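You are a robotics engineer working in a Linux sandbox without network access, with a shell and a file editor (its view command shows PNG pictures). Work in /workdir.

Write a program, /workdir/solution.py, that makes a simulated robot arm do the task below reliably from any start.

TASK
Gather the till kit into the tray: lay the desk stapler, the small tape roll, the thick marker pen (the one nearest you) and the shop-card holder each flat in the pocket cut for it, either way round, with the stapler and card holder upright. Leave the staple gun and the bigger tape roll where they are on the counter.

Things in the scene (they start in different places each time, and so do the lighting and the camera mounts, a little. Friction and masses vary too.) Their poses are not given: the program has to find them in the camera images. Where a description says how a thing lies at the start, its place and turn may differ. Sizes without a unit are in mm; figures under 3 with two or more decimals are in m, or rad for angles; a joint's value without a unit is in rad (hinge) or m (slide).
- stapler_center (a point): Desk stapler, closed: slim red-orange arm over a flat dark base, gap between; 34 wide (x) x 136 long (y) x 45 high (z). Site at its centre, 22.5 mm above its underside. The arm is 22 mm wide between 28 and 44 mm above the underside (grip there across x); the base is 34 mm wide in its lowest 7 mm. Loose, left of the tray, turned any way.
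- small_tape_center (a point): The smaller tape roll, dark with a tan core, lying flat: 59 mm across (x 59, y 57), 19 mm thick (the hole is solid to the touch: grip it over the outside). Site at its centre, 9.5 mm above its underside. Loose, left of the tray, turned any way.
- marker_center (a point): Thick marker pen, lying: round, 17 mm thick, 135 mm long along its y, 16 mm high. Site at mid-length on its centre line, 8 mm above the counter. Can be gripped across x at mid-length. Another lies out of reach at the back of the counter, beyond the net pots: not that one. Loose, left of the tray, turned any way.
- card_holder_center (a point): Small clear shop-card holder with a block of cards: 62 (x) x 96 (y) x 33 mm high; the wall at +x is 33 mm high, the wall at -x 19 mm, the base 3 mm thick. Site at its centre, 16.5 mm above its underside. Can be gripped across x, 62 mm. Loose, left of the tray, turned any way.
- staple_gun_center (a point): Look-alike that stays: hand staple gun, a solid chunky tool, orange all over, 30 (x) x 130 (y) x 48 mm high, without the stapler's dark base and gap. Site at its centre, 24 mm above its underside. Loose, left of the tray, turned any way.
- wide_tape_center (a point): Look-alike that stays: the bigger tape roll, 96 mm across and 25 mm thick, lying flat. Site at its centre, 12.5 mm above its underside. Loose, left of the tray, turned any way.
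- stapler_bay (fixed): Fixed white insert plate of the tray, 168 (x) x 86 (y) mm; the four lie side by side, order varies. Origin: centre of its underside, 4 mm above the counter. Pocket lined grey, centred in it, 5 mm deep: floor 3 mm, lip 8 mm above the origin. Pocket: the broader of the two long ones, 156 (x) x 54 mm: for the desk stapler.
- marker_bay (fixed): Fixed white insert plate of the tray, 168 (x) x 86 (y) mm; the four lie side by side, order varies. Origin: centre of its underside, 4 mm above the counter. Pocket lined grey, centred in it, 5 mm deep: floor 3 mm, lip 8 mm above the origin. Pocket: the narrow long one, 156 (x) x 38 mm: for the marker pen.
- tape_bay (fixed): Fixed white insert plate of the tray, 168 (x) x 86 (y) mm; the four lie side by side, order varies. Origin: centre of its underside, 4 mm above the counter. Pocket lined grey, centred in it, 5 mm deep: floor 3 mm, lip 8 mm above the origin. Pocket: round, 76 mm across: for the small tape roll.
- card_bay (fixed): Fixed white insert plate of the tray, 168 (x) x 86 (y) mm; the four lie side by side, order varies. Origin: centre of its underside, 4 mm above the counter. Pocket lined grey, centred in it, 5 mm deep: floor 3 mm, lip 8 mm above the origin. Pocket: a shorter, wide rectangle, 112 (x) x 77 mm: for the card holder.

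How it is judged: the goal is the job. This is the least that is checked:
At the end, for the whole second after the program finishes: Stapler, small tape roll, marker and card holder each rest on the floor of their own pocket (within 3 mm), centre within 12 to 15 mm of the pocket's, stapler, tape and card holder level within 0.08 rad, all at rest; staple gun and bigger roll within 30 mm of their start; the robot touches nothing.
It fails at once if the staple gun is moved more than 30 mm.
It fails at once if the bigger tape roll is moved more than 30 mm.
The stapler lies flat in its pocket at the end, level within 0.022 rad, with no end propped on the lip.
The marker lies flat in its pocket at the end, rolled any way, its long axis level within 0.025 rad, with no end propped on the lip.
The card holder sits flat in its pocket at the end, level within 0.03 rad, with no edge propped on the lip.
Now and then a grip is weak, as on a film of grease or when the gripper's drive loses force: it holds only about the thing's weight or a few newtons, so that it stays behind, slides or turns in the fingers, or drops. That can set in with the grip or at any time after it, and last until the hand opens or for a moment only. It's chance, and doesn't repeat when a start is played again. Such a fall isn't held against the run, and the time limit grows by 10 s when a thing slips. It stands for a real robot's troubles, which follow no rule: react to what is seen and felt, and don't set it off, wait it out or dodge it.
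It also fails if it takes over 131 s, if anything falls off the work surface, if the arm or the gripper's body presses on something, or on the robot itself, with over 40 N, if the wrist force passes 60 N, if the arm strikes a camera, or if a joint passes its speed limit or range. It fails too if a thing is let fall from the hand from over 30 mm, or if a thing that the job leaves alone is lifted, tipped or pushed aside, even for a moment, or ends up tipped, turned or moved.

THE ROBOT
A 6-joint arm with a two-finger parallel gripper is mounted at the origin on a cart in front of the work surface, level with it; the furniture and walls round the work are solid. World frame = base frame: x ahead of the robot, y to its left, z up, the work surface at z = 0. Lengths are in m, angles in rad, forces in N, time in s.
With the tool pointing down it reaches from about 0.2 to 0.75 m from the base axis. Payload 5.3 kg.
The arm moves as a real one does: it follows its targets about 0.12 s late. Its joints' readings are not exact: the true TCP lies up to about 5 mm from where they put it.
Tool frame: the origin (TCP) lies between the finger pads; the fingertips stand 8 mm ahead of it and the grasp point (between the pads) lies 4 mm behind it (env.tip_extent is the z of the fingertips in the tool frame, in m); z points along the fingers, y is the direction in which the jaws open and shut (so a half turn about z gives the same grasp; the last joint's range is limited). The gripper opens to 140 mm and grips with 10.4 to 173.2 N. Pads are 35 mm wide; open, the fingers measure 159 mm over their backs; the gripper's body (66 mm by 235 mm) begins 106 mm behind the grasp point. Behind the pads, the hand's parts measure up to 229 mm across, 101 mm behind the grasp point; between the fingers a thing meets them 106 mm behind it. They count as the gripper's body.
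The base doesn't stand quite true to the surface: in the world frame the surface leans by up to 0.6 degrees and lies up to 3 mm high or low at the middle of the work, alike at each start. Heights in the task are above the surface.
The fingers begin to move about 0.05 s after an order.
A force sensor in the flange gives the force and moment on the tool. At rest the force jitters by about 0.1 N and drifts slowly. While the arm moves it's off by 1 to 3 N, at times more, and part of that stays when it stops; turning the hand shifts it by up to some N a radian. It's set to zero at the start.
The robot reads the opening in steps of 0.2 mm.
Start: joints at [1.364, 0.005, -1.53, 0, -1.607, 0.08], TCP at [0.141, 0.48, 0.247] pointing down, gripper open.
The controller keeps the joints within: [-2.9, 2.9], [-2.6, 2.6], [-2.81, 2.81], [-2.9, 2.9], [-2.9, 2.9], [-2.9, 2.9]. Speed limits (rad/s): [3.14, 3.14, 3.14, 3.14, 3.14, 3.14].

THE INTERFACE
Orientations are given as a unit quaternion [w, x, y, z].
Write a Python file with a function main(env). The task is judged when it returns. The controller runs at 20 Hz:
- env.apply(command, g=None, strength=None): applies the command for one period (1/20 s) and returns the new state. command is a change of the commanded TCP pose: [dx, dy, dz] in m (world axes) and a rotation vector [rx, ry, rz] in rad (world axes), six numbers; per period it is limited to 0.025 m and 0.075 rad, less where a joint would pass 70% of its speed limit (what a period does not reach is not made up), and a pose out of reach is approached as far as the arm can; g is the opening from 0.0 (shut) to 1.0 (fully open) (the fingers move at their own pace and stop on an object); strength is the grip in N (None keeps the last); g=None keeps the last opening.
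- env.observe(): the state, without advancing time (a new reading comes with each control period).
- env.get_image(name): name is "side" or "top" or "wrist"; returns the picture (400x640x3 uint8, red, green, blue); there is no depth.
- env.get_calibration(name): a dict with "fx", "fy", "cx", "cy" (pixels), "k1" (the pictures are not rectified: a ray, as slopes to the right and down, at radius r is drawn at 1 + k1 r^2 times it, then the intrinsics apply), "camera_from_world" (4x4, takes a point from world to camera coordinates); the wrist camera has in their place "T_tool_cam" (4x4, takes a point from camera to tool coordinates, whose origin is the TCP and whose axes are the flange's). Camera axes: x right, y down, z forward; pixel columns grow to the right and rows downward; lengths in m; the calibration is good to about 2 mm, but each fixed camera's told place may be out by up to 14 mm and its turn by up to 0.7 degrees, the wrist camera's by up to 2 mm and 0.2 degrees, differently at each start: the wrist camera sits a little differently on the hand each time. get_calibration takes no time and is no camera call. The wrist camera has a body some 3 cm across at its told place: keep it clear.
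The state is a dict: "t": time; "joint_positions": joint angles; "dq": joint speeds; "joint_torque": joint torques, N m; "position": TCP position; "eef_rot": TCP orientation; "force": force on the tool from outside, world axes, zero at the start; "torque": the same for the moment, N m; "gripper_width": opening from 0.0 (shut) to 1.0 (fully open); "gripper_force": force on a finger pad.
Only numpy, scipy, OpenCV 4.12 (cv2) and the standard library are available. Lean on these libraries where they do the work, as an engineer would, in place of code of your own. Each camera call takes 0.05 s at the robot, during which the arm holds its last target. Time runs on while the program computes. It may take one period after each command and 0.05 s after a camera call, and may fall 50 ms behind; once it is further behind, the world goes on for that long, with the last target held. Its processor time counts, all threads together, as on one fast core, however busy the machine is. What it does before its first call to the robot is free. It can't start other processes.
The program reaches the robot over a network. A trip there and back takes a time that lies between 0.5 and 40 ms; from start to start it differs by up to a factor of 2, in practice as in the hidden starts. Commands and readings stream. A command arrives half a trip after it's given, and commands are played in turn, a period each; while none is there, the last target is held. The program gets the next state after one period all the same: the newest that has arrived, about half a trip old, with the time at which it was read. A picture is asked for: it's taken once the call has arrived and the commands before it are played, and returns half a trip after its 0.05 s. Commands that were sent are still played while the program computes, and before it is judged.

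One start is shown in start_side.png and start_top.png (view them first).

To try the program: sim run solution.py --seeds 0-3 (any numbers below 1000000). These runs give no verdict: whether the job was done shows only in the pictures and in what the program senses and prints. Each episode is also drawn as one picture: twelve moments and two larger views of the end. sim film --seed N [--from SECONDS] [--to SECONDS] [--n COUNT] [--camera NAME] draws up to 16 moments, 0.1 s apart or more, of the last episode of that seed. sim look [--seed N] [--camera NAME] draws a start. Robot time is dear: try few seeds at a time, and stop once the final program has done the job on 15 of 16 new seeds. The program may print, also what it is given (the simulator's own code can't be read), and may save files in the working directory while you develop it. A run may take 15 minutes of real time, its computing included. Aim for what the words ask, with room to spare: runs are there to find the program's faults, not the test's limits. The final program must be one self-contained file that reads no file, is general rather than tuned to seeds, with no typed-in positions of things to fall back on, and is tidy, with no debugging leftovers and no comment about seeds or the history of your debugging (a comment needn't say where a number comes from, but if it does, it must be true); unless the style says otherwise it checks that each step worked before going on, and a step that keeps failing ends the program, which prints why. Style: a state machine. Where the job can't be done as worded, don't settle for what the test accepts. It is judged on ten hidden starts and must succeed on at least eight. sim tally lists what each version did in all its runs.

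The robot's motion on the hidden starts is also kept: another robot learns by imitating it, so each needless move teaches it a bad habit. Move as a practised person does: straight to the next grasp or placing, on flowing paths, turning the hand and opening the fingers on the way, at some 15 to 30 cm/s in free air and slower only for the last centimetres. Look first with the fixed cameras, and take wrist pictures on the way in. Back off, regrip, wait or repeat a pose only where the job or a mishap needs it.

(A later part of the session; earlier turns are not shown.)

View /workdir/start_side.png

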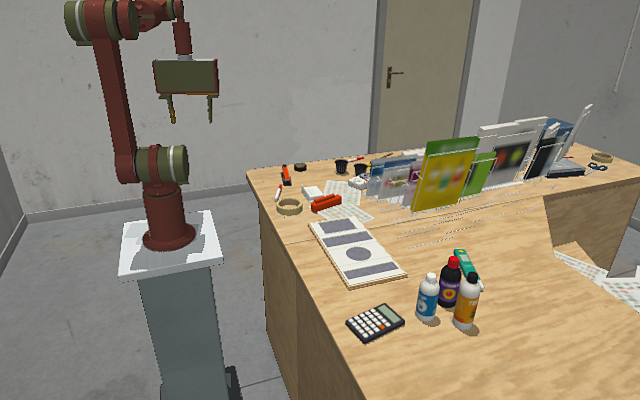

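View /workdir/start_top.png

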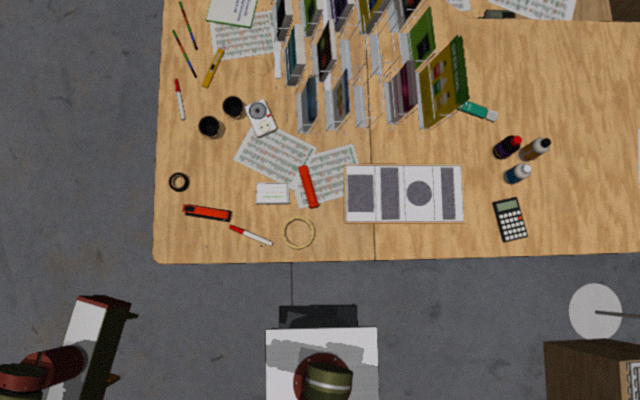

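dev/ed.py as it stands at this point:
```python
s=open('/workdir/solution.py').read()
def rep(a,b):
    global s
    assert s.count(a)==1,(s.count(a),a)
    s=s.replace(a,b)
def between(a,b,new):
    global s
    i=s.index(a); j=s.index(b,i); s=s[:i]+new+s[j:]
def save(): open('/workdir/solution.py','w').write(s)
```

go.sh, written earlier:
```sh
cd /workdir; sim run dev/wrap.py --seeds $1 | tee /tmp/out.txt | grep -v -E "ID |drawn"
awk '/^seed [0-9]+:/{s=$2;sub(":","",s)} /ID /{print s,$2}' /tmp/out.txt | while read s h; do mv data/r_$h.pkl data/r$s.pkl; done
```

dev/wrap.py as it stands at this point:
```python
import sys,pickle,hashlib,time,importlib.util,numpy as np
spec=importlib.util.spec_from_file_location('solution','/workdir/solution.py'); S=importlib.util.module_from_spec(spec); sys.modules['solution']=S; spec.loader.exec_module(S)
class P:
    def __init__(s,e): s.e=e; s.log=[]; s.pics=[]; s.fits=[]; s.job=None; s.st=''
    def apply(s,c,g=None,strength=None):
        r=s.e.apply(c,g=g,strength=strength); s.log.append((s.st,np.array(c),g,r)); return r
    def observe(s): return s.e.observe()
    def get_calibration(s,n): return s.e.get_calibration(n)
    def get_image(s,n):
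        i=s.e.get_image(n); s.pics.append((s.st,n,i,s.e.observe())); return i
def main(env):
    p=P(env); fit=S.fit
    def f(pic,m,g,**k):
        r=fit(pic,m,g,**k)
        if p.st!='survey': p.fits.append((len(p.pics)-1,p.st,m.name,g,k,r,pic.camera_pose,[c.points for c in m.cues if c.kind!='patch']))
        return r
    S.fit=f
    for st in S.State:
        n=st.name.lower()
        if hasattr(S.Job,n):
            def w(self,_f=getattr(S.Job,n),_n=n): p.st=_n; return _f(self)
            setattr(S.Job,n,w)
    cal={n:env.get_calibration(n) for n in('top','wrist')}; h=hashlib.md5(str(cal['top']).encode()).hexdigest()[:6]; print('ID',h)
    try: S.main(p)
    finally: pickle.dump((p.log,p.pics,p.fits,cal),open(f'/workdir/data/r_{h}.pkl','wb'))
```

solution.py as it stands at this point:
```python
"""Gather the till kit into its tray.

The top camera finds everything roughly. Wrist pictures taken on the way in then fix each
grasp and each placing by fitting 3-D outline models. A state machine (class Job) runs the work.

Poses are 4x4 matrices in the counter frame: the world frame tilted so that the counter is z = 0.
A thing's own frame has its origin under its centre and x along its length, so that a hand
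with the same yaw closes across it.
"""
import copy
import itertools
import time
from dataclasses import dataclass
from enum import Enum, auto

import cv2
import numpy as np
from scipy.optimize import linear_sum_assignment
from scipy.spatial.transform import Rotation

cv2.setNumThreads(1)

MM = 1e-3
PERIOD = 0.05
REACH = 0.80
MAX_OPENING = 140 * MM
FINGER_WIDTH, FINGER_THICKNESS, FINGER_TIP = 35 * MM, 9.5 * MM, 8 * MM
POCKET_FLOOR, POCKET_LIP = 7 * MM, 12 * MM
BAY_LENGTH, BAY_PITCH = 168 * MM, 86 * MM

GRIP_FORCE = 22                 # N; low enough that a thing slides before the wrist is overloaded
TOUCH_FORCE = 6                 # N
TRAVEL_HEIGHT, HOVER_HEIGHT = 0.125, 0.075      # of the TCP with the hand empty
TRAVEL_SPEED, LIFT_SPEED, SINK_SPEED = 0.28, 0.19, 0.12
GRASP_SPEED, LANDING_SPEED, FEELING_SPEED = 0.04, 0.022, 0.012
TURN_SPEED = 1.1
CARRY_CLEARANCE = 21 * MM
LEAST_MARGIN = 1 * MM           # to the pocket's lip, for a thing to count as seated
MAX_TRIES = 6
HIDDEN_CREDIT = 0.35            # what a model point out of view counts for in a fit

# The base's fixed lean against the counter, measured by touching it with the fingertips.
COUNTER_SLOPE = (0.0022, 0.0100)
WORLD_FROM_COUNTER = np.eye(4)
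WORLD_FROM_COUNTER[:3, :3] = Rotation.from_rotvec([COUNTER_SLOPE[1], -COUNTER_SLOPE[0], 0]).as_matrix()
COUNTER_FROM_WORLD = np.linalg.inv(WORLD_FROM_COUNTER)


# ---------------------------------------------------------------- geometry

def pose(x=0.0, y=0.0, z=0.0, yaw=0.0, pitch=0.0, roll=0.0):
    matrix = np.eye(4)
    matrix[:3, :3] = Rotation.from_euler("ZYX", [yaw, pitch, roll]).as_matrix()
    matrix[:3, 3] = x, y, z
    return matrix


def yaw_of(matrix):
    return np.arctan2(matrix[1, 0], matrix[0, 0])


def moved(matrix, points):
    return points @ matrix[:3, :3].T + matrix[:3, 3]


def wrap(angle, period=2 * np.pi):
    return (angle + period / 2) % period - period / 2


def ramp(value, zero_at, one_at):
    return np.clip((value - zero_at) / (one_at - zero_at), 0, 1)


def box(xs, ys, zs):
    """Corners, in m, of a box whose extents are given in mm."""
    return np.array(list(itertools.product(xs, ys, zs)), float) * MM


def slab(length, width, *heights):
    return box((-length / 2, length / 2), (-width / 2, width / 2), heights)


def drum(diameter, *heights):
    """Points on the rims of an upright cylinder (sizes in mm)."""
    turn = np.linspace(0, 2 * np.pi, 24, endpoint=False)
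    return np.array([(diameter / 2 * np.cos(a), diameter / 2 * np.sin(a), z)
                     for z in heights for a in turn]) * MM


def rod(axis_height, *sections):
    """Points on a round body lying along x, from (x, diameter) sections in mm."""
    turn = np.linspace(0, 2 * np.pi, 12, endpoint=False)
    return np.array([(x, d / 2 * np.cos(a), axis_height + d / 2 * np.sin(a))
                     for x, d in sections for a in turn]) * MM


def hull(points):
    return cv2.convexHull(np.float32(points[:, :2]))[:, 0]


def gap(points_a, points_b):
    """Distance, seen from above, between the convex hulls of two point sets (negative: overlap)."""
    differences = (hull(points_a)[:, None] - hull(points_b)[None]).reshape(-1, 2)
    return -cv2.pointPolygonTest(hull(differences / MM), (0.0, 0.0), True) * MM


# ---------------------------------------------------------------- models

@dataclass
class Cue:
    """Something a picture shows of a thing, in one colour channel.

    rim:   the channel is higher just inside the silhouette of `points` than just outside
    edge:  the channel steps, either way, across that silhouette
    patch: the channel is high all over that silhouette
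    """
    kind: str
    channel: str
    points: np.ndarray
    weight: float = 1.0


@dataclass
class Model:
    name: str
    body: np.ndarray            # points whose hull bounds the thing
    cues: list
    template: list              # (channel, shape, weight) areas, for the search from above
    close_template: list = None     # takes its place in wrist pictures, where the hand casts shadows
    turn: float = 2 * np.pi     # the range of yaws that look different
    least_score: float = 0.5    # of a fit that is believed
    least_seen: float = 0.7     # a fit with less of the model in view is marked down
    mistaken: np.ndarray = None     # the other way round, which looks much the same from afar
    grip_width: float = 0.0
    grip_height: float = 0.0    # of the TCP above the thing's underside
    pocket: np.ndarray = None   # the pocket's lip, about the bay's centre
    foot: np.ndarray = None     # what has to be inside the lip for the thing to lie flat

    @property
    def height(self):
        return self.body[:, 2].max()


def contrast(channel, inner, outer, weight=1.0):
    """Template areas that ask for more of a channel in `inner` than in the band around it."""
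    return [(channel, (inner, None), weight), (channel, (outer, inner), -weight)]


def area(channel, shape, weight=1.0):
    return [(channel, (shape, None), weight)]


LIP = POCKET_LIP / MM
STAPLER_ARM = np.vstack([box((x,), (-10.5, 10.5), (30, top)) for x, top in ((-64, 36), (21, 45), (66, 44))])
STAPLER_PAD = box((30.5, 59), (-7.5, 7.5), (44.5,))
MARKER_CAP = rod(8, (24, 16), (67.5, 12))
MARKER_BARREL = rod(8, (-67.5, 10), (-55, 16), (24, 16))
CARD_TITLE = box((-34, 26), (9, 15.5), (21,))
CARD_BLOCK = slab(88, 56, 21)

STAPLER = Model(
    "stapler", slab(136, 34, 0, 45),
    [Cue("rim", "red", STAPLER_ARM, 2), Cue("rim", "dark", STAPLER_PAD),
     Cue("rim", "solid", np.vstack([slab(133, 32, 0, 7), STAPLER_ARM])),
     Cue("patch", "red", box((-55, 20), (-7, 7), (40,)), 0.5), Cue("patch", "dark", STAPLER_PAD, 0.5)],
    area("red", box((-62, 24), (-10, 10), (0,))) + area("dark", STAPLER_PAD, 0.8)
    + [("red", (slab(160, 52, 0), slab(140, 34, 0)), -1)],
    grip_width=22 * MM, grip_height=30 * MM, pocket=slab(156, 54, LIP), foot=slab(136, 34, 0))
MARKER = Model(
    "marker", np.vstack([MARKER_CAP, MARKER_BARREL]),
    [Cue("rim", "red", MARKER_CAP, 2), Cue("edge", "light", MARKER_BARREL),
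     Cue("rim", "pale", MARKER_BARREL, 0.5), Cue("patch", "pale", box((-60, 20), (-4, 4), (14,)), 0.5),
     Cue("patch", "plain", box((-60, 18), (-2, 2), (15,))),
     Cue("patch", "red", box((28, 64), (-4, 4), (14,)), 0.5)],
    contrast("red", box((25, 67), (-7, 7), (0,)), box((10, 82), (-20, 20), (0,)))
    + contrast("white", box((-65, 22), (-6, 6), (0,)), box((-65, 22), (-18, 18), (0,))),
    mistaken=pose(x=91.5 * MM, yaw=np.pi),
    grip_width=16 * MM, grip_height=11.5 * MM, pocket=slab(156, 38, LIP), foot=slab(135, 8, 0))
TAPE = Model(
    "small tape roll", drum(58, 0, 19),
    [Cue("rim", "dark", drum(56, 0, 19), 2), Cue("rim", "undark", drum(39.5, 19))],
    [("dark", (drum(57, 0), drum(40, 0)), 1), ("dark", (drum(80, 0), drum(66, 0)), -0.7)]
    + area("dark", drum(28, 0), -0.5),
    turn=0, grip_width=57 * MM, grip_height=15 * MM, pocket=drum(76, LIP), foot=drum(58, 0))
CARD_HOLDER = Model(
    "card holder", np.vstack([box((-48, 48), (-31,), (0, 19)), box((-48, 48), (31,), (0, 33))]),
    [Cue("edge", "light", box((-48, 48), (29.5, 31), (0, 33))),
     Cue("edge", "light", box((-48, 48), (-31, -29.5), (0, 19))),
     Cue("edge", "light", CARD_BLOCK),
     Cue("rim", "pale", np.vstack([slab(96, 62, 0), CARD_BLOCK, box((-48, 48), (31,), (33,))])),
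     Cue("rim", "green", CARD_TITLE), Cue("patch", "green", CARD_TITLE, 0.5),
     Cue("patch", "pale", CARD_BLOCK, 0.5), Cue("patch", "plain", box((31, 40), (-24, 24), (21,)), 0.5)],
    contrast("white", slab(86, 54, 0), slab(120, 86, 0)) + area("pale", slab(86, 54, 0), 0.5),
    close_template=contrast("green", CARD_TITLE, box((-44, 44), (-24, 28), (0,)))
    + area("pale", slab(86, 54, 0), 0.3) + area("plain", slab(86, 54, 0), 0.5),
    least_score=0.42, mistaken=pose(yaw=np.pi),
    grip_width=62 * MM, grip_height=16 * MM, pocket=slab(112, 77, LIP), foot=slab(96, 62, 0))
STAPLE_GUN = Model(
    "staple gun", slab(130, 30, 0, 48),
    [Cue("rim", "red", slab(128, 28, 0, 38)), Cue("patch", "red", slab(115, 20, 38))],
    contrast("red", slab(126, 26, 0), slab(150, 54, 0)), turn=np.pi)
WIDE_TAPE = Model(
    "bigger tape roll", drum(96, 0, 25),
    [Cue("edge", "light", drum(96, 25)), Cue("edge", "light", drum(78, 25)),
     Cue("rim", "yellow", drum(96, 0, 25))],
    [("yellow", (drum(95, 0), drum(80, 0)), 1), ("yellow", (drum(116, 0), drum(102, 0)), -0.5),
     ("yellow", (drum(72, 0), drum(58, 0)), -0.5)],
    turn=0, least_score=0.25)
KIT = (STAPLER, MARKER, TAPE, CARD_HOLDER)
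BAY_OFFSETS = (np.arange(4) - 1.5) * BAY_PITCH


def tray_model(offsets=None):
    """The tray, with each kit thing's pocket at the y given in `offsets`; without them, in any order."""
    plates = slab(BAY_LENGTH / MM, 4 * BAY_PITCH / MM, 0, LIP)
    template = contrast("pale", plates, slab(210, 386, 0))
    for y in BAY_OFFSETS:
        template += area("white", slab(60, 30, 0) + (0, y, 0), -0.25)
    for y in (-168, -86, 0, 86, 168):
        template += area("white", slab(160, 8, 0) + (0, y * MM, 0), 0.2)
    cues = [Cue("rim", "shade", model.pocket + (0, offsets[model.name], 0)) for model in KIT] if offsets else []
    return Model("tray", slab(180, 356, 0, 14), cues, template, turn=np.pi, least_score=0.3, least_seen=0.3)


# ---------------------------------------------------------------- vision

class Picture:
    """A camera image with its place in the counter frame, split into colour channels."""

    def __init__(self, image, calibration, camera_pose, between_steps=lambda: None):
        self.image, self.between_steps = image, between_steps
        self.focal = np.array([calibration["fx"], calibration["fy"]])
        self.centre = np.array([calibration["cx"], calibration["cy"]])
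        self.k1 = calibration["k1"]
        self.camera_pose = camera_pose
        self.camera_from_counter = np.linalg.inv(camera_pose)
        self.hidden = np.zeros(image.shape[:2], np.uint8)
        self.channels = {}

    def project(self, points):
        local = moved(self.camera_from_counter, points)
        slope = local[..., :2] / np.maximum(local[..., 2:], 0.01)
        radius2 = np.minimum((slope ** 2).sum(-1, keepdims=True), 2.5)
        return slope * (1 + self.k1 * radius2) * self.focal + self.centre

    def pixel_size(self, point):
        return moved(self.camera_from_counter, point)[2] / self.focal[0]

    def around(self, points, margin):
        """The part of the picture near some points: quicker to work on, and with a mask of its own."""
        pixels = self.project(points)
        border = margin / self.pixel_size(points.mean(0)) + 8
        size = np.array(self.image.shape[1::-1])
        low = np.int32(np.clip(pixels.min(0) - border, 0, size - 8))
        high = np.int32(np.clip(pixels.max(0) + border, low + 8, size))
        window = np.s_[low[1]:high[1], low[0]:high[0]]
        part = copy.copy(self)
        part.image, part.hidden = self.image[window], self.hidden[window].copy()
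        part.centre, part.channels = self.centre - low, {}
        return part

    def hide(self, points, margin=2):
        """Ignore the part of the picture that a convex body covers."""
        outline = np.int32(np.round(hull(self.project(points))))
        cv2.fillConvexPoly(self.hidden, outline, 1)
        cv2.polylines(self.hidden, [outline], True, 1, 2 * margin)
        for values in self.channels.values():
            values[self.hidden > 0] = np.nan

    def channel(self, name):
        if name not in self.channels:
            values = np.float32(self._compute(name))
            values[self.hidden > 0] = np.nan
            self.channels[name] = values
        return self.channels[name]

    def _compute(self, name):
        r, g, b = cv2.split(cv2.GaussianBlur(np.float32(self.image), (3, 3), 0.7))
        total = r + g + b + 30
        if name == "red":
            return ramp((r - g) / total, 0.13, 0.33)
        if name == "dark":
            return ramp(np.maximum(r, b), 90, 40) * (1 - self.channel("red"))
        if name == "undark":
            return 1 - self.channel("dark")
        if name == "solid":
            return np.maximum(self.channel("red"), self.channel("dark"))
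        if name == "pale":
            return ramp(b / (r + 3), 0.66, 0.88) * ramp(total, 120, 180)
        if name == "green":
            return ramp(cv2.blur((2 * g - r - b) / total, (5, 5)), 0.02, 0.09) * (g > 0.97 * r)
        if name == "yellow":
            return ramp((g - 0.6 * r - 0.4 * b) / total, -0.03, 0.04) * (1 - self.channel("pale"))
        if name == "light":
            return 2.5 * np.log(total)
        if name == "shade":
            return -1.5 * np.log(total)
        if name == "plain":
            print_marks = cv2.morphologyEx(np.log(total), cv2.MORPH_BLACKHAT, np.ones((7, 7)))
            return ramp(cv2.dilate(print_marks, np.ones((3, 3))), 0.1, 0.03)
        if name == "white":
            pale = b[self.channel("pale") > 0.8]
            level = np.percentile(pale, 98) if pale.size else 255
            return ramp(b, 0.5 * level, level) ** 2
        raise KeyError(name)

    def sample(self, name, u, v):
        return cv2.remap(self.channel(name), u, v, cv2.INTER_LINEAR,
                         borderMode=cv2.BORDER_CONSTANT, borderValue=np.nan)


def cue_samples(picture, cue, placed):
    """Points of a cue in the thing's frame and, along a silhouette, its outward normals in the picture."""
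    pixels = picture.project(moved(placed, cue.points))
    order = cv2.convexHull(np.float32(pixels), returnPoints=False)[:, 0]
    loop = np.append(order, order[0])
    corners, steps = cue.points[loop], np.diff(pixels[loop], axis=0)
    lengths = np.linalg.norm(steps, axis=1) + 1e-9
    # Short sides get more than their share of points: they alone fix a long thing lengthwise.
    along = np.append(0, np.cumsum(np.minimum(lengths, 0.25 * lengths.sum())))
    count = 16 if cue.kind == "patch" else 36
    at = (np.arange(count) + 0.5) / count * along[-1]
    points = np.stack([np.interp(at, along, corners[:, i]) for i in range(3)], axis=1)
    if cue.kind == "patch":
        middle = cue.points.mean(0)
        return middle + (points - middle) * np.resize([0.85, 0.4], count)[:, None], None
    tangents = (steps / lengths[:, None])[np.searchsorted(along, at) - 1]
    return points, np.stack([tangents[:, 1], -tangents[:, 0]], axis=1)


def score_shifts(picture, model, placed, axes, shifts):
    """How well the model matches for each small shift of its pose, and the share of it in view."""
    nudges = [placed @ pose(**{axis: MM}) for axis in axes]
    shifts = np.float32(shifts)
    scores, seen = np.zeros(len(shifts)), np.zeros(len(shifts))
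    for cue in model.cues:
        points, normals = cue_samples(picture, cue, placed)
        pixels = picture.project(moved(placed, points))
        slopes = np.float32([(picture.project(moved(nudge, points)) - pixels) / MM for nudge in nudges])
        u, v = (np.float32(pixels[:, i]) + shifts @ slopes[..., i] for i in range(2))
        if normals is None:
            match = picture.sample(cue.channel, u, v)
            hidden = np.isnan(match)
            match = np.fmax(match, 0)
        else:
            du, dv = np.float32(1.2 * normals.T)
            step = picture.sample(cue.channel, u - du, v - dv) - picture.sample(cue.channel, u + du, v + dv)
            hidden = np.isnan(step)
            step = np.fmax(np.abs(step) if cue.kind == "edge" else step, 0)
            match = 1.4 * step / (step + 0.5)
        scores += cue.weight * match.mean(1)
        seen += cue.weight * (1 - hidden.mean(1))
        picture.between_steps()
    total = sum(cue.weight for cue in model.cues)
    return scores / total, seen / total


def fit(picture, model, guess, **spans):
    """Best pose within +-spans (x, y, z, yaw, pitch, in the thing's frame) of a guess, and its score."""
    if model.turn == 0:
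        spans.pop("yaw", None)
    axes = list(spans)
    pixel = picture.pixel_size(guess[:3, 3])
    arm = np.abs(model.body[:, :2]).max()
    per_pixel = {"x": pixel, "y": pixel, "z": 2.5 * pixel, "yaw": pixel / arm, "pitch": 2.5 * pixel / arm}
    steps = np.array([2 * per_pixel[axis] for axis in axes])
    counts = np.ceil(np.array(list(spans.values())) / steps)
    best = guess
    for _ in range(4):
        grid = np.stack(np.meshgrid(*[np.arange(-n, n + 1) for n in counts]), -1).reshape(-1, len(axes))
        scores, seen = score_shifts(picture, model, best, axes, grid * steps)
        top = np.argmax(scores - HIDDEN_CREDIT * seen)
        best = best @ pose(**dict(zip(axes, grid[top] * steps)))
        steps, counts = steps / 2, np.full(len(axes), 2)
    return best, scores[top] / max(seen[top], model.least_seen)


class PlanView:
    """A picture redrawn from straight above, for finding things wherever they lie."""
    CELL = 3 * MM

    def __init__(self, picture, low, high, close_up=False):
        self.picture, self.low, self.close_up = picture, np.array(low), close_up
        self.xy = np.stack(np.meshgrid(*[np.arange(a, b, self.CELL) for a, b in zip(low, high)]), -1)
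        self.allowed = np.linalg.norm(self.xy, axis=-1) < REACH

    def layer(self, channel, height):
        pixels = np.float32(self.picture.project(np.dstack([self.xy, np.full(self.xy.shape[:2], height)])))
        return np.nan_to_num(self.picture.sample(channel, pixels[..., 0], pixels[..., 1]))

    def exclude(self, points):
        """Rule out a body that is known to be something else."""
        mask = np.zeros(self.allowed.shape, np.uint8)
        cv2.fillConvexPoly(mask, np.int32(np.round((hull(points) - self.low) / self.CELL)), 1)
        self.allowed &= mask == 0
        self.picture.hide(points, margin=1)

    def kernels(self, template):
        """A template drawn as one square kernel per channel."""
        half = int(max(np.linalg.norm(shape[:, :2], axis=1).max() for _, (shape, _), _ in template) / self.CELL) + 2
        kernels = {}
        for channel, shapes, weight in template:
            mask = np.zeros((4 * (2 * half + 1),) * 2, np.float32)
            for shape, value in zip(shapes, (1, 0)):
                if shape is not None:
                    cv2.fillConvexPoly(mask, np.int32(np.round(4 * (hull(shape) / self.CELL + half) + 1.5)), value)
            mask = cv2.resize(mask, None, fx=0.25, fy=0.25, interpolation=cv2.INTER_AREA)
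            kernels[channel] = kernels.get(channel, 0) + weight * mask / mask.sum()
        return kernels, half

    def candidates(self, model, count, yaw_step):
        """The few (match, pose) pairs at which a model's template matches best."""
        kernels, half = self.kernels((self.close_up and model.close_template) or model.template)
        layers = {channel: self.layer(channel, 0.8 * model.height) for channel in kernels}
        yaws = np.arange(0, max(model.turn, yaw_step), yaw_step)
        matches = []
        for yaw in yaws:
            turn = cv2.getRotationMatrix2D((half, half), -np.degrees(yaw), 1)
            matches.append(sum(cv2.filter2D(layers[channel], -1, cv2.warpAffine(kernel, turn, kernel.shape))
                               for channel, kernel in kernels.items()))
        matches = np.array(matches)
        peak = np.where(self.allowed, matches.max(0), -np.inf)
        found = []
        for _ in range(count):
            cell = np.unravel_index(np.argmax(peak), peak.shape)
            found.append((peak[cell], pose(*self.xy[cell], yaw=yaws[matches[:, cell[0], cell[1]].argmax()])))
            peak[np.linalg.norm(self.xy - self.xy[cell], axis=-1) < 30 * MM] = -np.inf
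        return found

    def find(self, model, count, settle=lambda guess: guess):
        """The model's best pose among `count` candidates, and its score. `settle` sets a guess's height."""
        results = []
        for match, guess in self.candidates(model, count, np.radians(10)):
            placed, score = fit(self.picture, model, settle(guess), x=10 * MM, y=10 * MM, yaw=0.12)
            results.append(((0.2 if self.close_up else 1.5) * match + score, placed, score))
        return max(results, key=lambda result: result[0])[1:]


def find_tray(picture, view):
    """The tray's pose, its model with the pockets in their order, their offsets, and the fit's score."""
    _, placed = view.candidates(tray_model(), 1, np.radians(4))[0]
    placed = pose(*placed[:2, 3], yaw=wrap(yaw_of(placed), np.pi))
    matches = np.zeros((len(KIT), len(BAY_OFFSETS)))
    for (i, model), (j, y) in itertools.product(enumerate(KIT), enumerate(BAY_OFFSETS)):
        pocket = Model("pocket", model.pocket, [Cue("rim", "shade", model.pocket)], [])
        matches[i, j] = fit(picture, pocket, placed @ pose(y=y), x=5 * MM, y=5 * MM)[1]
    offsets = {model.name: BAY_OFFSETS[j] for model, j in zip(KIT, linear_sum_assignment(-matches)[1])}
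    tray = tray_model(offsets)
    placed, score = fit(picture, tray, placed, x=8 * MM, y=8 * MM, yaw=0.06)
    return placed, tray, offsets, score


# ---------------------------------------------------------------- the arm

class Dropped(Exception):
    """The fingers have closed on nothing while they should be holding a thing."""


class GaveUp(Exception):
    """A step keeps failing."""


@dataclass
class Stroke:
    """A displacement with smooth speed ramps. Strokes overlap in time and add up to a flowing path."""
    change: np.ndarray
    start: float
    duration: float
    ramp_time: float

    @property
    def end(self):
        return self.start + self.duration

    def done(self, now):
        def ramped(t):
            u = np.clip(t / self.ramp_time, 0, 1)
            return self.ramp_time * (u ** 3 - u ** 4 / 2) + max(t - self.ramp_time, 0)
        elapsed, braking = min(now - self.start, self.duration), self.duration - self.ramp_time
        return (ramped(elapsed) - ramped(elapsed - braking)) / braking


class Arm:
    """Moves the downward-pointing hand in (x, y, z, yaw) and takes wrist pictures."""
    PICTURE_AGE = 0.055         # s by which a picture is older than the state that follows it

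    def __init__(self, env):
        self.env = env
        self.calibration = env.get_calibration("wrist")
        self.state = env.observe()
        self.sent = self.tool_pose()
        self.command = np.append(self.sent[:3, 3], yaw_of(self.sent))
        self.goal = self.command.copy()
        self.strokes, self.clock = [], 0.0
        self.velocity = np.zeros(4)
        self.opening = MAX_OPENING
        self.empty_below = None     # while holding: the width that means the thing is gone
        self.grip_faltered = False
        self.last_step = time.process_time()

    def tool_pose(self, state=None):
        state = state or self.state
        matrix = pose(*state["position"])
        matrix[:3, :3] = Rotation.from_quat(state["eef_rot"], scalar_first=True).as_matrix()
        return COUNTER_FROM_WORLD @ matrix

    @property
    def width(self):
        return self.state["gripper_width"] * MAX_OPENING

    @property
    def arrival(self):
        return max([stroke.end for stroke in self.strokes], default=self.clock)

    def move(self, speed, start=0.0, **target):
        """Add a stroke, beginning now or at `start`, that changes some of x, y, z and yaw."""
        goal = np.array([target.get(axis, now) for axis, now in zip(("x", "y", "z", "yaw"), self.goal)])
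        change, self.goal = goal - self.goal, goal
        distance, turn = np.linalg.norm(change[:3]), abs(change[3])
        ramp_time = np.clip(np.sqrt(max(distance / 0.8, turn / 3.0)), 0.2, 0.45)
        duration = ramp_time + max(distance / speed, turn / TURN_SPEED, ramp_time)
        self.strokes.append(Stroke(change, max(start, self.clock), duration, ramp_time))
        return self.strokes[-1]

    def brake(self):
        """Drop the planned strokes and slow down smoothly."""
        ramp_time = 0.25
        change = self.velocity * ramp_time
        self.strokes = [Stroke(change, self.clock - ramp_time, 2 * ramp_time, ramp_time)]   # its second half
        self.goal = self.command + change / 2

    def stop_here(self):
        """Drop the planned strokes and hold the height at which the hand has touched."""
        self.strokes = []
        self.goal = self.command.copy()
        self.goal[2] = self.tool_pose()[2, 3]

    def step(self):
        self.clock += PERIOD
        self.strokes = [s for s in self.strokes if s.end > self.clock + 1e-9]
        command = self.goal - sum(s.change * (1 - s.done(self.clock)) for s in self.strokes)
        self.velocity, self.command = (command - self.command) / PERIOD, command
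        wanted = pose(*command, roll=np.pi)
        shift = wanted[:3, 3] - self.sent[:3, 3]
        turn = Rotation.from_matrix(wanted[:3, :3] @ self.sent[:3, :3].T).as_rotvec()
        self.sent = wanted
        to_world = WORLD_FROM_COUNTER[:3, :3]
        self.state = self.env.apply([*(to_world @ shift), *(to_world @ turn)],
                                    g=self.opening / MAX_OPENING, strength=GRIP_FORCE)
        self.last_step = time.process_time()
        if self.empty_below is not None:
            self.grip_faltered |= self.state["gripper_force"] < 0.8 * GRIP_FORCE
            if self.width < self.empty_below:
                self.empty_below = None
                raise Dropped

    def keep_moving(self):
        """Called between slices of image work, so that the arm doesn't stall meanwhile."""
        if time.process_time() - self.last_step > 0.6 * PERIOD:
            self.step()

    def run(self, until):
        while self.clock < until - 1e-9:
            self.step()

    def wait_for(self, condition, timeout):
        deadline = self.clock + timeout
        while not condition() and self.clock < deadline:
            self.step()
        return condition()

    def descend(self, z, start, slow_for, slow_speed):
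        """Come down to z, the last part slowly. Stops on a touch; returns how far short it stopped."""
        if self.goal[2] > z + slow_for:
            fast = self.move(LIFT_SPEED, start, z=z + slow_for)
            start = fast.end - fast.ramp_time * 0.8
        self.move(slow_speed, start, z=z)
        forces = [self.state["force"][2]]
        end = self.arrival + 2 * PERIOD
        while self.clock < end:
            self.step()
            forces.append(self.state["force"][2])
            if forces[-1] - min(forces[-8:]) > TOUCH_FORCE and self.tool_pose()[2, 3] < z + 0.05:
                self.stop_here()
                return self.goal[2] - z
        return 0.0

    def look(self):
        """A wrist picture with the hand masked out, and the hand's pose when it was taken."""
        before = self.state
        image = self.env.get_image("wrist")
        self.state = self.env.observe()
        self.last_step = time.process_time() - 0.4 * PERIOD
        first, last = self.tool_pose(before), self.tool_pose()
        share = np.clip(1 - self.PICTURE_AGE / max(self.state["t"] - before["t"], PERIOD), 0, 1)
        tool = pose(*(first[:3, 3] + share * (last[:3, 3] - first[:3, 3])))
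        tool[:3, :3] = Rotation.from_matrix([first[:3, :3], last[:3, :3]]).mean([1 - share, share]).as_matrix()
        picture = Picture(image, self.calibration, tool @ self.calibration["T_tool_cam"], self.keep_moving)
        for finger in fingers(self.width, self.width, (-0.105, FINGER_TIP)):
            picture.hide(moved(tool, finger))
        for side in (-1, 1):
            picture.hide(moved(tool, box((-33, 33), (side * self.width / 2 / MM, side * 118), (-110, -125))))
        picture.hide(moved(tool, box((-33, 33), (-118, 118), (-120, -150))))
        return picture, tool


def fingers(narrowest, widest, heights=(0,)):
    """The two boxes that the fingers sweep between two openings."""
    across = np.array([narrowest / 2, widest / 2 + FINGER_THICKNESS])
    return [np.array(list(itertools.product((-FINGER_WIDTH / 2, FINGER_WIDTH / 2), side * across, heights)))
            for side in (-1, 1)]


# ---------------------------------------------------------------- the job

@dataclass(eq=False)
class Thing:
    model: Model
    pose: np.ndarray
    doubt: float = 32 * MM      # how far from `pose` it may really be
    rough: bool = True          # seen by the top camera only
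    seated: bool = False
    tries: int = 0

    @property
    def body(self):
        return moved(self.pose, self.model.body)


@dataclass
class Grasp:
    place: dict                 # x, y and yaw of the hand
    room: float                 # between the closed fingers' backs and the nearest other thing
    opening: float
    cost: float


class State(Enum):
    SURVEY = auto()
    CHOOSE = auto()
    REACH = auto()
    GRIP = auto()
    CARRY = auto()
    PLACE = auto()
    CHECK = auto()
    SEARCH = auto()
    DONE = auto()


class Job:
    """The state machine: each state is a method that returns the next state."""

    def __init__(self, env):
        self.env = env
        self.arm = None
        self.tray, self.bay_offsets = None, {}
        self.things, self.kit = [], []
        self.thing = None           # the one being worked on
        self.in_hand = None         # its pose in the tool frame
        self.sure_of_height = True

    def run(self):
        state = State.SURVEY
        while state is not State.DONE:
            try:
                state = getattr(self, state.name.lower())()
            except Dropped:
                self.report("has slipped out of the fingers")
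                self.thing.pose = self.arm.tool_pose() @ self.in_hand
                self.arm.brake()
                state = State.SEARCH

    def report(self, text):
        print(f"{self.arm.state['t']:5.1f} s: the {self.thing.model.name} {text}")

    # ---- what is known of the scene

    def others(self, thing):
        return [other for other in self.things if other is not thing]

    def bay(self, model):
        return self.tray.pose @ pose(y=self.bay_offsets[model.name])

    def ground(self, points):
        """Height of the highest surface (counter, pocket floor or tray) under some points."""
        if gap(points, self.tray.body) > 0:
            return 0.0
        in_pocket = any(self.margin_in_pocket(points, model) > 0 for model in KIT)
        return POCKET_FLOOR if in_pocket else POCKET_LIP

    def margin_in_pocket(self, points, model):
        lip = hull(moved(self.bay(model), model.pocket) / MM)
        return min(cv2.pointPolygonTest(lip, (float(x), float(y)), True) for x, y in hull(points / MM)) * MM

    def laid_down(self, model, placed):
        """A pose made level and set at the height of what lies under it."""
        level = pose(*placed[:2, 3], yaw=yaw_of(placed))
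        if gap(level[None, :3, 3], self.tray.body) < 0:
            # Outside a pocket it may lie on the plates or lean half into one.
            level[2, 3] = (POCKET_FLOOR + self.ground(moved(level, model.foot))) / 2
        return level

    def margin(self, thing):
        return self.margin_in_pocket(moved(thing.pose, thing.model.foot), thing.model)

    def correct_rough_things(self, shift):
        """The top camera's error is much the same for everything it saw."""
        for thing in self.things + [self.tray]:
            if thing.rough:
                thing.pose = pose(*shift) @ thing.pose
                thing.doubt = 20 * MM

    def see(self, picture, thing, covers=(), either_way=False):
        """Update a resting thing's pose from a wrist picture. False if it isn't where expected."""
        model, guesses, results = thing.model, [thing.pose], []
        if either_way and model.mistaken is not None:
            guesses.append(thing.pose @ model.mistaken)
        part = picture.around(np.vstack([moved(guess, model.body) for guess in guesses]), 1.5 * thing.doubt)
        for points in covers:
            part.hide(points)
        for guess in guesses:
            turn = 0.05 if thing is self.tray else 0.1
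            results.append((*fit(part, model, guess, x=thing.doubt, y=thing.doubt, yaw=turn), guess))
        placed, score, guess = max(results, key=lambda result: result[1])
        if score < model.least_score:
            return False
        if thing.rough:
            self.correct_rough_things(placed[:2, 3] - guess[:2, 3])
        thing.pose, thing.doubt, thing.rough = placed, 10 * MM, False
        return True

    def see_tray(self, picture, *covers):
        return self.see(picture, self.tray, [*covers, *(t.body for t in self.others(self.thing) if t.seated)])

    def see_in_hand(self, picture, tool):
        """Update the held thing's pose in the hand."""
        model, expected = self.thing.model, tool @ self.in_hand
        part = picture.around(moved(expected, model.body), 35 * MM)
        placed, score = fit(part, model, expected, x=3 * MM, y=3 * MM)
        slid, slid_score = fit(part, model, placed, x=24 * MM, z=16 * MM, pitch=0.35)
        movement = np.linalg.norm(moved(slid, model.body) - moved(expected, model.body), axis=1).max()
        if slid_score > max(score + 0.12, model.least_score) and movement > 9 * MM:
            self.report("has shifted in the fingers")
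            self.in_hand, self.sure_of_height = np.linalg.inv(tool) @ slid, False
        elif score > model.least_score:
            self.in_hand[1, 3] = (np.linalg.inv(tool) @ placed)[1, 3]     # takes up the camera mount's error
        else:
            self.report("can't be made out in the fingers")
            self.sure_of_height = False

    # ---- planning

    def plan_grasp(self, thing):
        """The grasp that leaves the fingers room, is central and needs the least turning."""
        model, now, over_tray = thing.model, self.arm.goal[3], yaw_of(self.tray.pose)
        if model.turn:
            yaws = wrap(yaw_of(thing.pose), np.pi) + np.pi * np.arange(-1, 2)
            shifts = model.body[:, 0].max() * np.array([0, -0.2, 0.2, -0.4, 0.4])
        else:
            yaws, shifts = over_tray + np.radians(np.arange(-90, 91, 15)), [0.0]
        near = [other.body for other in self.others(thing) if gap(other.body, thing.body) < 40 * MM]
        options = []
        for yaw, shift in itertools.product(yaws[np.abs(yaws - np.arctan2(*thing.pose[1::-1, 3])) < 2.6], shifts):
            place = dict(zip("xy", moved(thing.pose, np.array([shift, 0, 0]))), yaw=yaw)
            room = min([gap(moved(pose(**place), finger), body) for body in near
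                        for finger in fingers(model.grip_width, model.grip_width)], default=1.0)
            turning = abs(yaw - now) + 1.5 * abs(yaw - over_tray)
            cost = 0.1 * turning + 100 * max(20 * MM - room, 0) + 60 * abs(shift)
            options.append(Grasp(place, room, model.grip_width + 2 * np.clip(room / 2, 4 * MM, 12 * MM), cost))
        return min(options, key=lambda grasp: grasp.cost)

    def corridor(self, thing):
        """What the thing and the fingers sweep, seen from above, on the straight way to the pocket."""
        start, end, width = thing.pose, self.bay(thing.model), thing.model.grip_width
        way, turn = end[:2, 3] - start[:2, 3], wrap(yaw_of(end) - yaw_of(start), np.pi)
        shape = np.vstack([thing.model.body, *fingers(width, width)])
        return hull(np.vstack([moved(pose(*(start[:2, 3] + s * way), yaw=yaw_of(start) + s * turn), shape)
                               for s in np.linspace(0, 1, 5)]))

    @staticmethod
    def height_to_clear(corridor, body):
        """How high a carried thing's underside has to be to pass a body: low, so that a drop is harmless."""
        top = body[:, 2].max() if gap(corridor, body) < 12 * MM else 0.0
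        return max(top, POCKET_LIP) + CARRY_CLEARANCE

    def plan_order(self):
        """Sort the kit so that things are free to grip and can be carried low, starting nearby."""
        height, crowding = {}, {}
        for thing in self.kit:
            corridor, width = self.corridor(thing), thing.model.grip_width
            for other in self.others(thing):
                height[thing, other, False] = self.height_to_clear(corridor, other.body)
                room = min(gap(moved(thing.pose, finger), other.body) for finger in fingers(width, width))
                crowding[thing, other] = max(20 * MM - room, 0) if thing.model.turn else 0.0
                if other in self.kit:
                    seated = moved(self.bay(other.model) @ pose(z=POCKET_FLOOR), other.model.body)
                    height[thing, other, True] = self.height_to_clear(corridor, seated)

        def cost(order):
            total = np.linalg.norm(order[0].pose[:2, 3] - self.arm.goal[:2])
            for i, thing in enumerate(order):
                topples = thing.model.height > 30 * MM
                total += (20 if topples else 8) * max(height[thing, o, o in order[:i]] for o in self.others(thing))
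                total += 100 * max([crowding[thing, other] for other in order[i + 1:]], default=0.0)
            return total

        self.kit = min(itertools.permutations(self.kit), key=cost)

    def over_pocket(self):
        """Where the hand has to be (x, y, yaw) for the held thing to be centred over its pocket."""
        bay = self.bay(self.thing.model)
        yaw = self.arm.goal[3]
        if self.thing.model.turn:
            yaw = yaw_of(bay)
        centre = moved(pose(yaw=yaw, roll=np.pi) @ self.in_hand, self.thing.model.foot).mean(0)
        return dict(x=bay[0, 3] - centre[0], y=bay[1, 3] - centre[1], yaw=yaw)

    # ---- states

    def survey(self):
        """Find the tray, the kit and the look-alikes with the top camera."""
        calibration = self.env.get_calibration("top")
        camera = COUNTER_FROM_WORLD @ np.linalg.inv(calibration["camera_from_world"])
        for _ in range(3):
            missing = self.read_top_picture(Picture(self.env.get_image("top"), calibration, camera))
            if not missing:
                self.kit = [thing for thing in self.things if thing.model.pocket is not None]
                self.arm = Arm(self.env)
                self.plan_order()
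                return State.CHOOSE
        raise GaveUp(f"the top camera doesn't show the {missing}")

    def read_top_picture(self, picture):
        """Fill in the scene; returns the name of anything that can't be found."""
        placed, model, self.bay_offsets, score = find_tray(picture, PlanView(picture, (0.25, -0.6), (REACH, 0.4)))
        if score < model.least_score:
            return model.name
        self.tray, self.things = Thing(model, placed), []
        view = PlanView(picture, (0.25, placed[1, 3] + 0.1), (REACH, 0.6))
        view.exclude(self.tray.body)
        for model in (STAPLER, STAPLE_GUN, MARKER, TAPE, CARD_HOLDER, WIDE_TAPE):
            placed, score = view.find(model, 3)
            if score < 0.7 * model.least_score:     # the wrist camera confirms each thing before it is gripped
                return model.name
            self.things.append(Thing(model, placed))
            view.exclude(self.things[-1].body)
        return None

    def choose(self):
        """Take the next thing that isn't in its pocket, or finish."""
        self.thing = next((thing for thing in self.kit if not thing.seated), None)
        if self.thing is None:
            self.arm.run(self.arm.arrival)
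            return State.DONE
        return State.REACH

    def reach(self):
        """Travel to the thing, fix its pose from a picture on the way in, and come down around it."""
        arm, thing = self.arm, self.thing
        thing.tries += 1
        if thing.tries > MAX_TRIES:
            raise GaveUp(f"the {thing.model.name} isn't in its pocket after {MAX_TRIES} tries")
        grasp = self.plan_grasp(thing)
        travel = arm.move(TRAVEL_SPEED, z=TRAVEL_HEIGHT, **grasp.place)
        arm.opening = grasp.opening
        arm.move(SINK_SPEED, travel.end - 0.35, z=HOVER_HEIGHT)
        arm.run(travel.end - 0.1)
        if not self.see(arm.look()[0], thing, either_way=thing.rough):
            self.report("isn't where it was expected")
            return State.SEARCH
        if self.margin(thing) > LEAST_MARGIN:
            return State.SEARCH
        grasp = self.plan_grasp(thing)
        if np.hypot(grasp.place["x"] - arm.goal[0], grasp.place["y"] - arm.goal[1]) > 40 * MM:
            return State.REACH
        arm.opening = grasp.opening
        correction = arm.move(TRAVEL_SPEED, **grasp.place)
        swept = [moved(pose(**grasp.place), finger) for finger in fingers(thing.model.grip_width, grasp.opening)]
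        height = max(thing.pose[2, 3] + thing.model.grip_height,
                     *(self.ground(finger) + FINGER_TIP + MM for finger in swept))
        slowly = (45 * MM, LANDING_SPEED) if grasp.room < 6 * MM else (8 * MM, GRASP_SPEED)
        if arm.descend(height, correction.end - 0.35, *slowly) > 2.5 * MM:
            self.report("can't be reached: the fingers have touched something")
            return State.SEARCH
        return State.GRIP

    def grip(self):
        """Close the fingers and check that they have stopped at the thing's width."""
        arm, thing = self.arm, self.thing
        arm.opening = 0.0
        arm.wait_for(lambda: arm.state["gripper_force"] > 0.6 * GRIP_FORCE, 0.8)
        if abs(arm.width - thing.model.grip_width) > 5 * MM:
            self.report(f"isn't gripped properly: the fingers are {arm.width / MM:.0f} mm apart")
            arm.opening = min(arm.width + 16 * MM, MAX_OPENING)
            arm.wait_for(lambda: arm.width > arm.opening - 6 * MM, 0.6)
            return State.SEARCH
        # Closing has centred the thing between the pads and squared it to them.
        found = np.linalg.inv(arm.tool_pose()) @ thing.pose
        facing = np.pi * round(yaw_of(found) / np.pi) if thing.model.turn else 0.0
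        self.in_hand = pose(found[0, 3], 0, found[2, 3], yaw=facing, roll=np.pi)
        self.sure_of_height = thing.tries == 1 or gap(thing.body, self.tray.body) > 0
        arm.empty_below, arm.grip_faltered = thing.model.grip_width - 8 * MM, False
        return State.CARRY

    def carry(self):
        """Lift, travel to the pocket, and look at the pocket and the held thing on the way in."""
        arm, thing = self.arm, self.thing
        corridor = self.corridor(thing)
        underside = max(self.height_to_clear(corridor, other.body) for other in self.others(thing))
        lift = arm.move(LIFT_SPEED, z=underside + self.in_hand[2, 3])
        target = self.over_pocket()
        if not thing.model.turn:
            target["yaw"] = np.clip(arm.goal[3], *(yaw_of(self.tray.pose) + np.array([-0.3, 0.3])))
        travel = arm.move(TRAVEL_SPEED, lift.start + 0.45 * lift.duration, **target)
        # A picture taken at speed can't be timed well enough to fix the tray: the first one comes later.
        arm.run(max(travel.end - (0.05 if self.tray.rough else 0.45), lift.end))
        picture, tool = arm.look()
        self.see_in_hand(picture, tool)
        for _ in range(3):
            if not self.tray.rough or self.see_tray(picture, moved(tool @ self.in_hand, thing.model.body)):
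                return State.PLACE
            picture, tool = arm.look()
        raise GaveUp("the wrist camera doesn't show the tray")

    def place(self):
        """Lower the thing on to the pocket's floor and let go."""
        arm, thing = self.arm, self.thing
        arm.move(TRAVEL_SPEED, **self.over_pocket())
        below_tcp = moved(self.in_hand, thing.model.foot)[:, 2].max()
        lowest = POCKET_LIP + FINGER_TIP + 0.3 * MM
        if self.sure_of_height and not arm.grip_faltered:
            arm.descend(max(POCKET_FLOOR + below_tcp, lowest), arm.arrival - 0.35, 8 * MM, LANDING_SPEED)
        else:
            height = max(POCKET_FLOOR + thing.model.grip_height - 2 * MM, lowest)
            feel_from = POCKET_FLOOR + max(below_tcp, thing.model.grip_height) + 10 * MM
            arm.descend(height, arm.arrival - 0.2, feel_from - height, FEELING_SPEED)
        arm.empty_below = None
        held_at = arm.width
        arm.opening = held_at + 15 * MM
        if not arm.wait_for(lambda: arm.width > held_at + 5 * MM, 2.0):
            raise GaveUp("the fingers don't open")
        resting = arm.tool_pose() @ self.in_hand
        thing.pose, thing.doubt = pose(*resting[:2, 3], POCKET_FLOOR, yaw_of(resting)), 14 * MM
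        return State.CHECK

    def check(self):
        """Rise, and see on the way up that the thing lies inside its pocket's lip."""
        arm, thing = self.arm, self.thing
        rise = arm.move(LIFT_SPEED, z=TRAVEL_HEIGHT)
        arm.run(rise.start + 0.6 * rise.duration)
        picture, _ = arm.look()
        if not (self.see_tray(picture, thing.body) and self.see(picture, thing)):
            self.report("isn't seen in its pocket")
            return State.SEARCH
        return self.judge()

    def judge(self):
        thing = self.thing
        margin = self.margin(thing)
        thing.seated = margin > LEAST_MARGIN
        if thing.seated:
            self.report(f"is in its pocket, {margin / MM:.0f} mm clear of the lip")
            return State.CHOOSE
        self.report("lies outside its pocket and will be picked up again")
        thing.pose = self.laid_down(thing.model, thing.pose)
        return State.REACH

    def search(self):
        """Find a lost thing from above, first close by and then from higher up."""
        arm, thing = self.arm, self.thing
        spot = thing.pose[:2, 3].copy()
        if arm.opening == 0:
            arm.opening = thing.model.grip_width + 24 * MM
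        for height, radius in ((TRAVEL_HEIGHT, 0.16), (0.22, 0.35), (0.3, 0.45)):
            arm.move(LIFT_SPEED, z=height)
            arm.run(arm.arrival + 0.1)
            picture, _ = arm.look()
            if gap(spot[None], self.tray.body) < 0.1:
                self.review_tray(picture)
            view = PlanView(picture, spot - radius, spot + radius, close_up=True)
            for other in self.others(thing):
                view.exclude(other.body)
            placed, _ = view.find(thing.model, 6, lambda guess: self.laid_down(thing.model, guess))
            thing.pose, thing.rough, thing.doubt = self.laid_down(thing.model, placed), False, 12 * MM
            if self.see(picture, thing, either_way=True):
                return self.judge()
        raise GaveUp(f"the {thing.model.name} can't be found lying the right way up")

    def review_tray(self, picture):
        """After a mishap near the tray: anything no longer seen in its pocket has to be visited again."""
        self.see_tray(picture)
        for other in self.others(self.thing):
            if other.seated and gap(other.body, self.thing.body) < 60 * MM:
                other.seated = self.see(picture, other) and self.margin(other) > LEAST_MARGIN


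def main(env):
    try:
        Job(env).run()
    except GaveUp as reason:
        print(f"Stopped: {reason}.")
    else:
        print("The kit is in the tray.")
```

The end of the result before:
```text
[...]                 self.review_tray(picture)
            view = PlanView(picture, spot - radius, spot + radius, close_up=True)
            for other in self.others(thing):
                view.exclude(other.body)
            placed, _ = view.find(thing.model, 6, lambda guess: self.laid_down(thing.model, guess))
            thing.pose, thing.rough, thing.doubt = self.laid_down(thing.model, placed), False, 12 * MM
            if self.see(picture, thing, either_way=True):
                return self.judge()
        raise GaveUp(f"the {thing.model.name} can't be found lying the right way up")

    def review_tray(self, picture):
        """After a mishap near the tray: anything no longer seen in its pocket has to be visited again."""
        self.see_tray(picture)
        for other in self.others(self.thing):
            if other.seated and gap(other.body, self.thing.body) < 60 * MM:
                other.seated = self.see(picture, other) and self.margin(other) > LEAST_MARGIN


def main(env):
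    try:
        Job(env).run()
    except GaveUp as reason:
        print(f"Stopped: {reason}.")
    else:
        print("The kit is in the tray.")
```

```bash
cd /workdir/dev; python3 - <<'E'
from ed import *
rep('''        """Drop the planned strokes and slow down smoothly."""
        ramp_time = 0.25
        change = self.velocity * ramp_time
''','''        """Drop the planned strokes and slow down smoothly; a descent ends at once."""
        ramp_time = 0.25
        change = self.velocity * ramp_time
        change[2] = max(change[2], 0)
''')
rep("        self.goal = self.command + change / 2\n","        self.goal = self.command + change / 2\n        self.goal[2] = max(self.goal[2], self.tool_pose()[2, 3])\n")
rep('''        self.velocity, self.command = (command - self.command) / PERIOD, command
        wanted = pose(*command, roll=np.pi)
''','''        change = command - self.command
        change /= max(1, np.linalg.norm(change[:3]) / MAX_STEP, abs(change[3]) / MAX_TURN_STEP)
        self.velocity, self.command = change / PERIOD, self.command + change
        wanted = pose(*self.command, roll=np.pi)
''')
rep("TURN_SPEED = 1.1\n","TURN_SPEED = 1.1\nMAX_STEP, MAX_TURN_STEP = 18 * MM, 0.07         # per period, within what the controller passes on\n")
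rep("# N; low enough that a thing slides before the wrist is overloaded","# N; modest, so that a thing that touches down early can slide in the fingers")
rep("""How high a carried thing's underside has to be to pass a body: low, so that a drop is harmless.""","""How high a carried thing's underside has to be to pass a body. Kept low, to soften any drop.""")
rep("covers=(), either_way=False):","covers=(), either_way=False, stricter=0.0):")
rep("""        if score < model.least_score:
            return False
        if thing.rough""","""        if score < model.least_score + stricter:
            return False
        if thing.rough""")
rep("self.see(picture, thing, either_way=True)","self.see(picture, thing, either_way=True, stricter=0.07)")
rep("""        if self.margin(thing) > LEAST_MARGIN:
            return State.SEARCH
""","""        if self.margin(thing) > LEAST_MARGIN:       # in its pocket after all: confirm that from above
            return State.SEARCH
""")
save()
w=open('wrap.py').read()
w=w.replace("        r=s.e.apply(c,g=g","""        if MODE=='drop' and s.st=='carry' and s.job.thing.tries==1:
            a=s.job.arm; n=s.job.thing.model.name
            if n not in s.when: s.when[n]=a.clock+(a.arrival-a.clock)*s.rng.uniform(.35,.85)
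            if s.when[n]<=a.clock<s.when[n]+.2: g=(s.job.thing.model.grip_width+.012)/.14
        r=s.e.apply(c,g=g""").replace("s.job=None;","s.job=None; s.when={}; s.rng=np.random.default_rng();")
w=w.replace("p.st=_n; return","p.st=_n; p.job=self; return").replace("class P:","MODE=open('/workdir/dev/mode').read().strip()\nclass P:")
w=w.replace("    cal={n","""    if MODE=='off':
        op=S.Job.over_pocket
        def o(self):
            r=op(self)
            if self.thing.tries==1:
                n=self.thing.model.name
                d=p.when.setdefault(n,np.array([(.015,0),(-.015,0),(0,.013),(0,-.013)][p.rng.integers(2 if n=='marker' else 4)])); r['x']+=d[0]; r['y']+=d[1]
            return r
        S.Job.over_pocket=o
    cal={n""")
open('wrap.py','w').write(w)
E
echo off > mode; bash go.sh 30-31; echo drop > mode; bash go.sh 32-35; echo none > mode
```

```text
seed 30: ran (48.54 s, 0.84 s of it while the program computed)
  peaks (forces smoothed over 0.04 s; joint_speed as a share of its limit): {'wrist_N': 15.87, 'joint_speed': 0.32}
  printed:
      9.4 s: the card holder lies outside its pocket and will be picked up again
     13.6 s: the card holder is in its pocket, 7 mm clear of the lip
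     19.7 s: the marker lies outside its pocket and will be picked up again
     24.1 s: the marker is in its pocket, 8 mm clear of the lip
     32.1 s: the stapler lies outside its pocket and will be picked up again
     36.4 s: the stapler is in its pocket, 9 mm clear of the lip
     42.7 s: the small tape roll lies outside its pocket and will be picked up again
     46.9 s: the small tape roll is in its pocket, 8 mm clear of the lip
    The kit is in the tray.
seed 31: ran (49.95 s, 0.92 s of it while the program computed)
  peaks (forces smoothed over 0.04 s; joint_speed as a share of its limit): {'wrist_N': 10.86, 'joint_speed': 0.23}
  printed:
      7.6 s: the stapler can't be made out in the fingers
      9.6 s: the stapler lies outside its pocket and will be picked up again
     11.6 s: the stapler can't be made out in the fingers
     13.8 s: the stapler is in its pocket, 9 mm clear of the lip
     21.1 s: the marker lies outside its pocket and will be picked up again
     25.5 s: the marker is in its pocket, 10 mm clear of the lip
     32.5 s: the small tape roll lies outside its pocket and will be picked up again
     36.9 s: the small tape roll is in its pocket, 7 mm clear of the lip
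     44.1 s: the card holder lies outside its pocket and will be picked up again
     48.3 s: the card holder is in its pocket, 6 mm clear of the lip
    The kit is in the tray.
2 run
seed 32: ran (53.51 s, 1.71 s of it while the program computed)
  peaks (forces smoothed over 0.04 s; joint_speed as a share of its limit): {'wrist_N': 15.0, 'joint_speed': 0.34}
  printed:
      7.4 s: the stapler has slipped out of the fingers
      9.6 s: the stapler lies outside its pocket and will be picked up again
     11.9 s: the stapler can't be made out in the fingers
     14.5 s: the stapler is in its pocket, 8 mm clear of the lip
     18.8 s: the marker has slipped out of the fingers
     19.9 s: the marker lies outside its pocket and will be picked up again
     22.5 s: the marker isn't gripped properly: the fingers are 0 mm apart
     24.1 s: the marker lies outside its pocket and will be picked up again
     25.9 s: the marker isn't gripped properly: the fingers are 2 mm apart
     28.8 s: the marker lies outside its pocket and will be picked up again
     30.6 s: the marker isn't gripped properly: the fingers are 2 mm apart
     32.1 s: the marker lies outside its pocket and will be picked up again
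     34.8 s: the marker can't be made out in the fingers
     37.1 s: the marker is in its pocket, 5 mm clear of the lip
     43.7 s: the card holder has slipped out of the fingers
     44.8 s: the card holder lies outside its pocket and will be picked up again
     50.5 s: the card holder is in its pocket, 4 mm clear of the lip
     52.2 s: the marker lies outside its pocket and will be picked up again
    Stopped: the marker isn't in its pocket after 6 tries.
seed 33: ran (11.83 s, 1.49 s of it while the program computed)
  peaks (forces smoothed over 0.04 s; joint_speed as a share of its limit): {'wrist_N': 5.48, 'joint_speed': 0.19}
  printed:
      7.1 s: the stapler has slipped out of the fingers
    Stopped: the stapler can't be found lying the right way up.
seed 34: ran (34.51 s, 1.68 s of it while the program computed)
  peaks (forces smoothed over 0.04 s; joint_speed as a share of its limit): {'wrist_N': 6.0, 'joint_speed': 0.24}
  printed:
      6.2 s: the marker has slipped out of the fingers
      7.2 s: the marker lies outside its pocket and will be picked up again
     13.3 s: the marker is in its pocket, 9 mm clear of the lip
     17.9 s: the card holder has slipped out of the fingers
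     19.0 s: the card holder lies outside its pocket and will be picked up again
     24.5 s: the card holder is in its pocket, 6 mm clear of the lip
     29.7 s: the stapler has slipped out of the fingers
    Stopped: the stapler can't be found lying the right way up.
seed 35: ran (45.54 s, 1.22 s of it while the program computed)
  peaks (forces smoothed over 0.04 s; joint_speed as a share of its limit): {'wrist_N': 10.39, 'joint_speed': 0.49}
  printed:
      6.3 s: the small tape roll has slipped out of the fingers
      7.3 s: the small tape roll lies outside its pocket and will be picked up again
     12.3 s: the small tape roll is in its pocket, 8 mm clear of the lip
     17.3 s: the card holder has slipped out of the fingers
     18.5 s: the card holder lies outside its pocket and will be picked up again
     23.1 s: the card holder is in its pocket, 6 mm clear of the lip
     28.5 s: the stapler has slipped out of the fingers
     29.4 s: the stapler lies outside its pocket and will be picked up again
     34.9 s: the stapler is in its pocket, 9 mm clear of the lip
     37.2 s: the marker isn't where it was expected
     38.2 s: the marker lies outside its pocket and will be picked up again
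     43.9 s: the marker is in its pocket, 10 mm clear of the lip
    The kit is in the tray.
4 run
```

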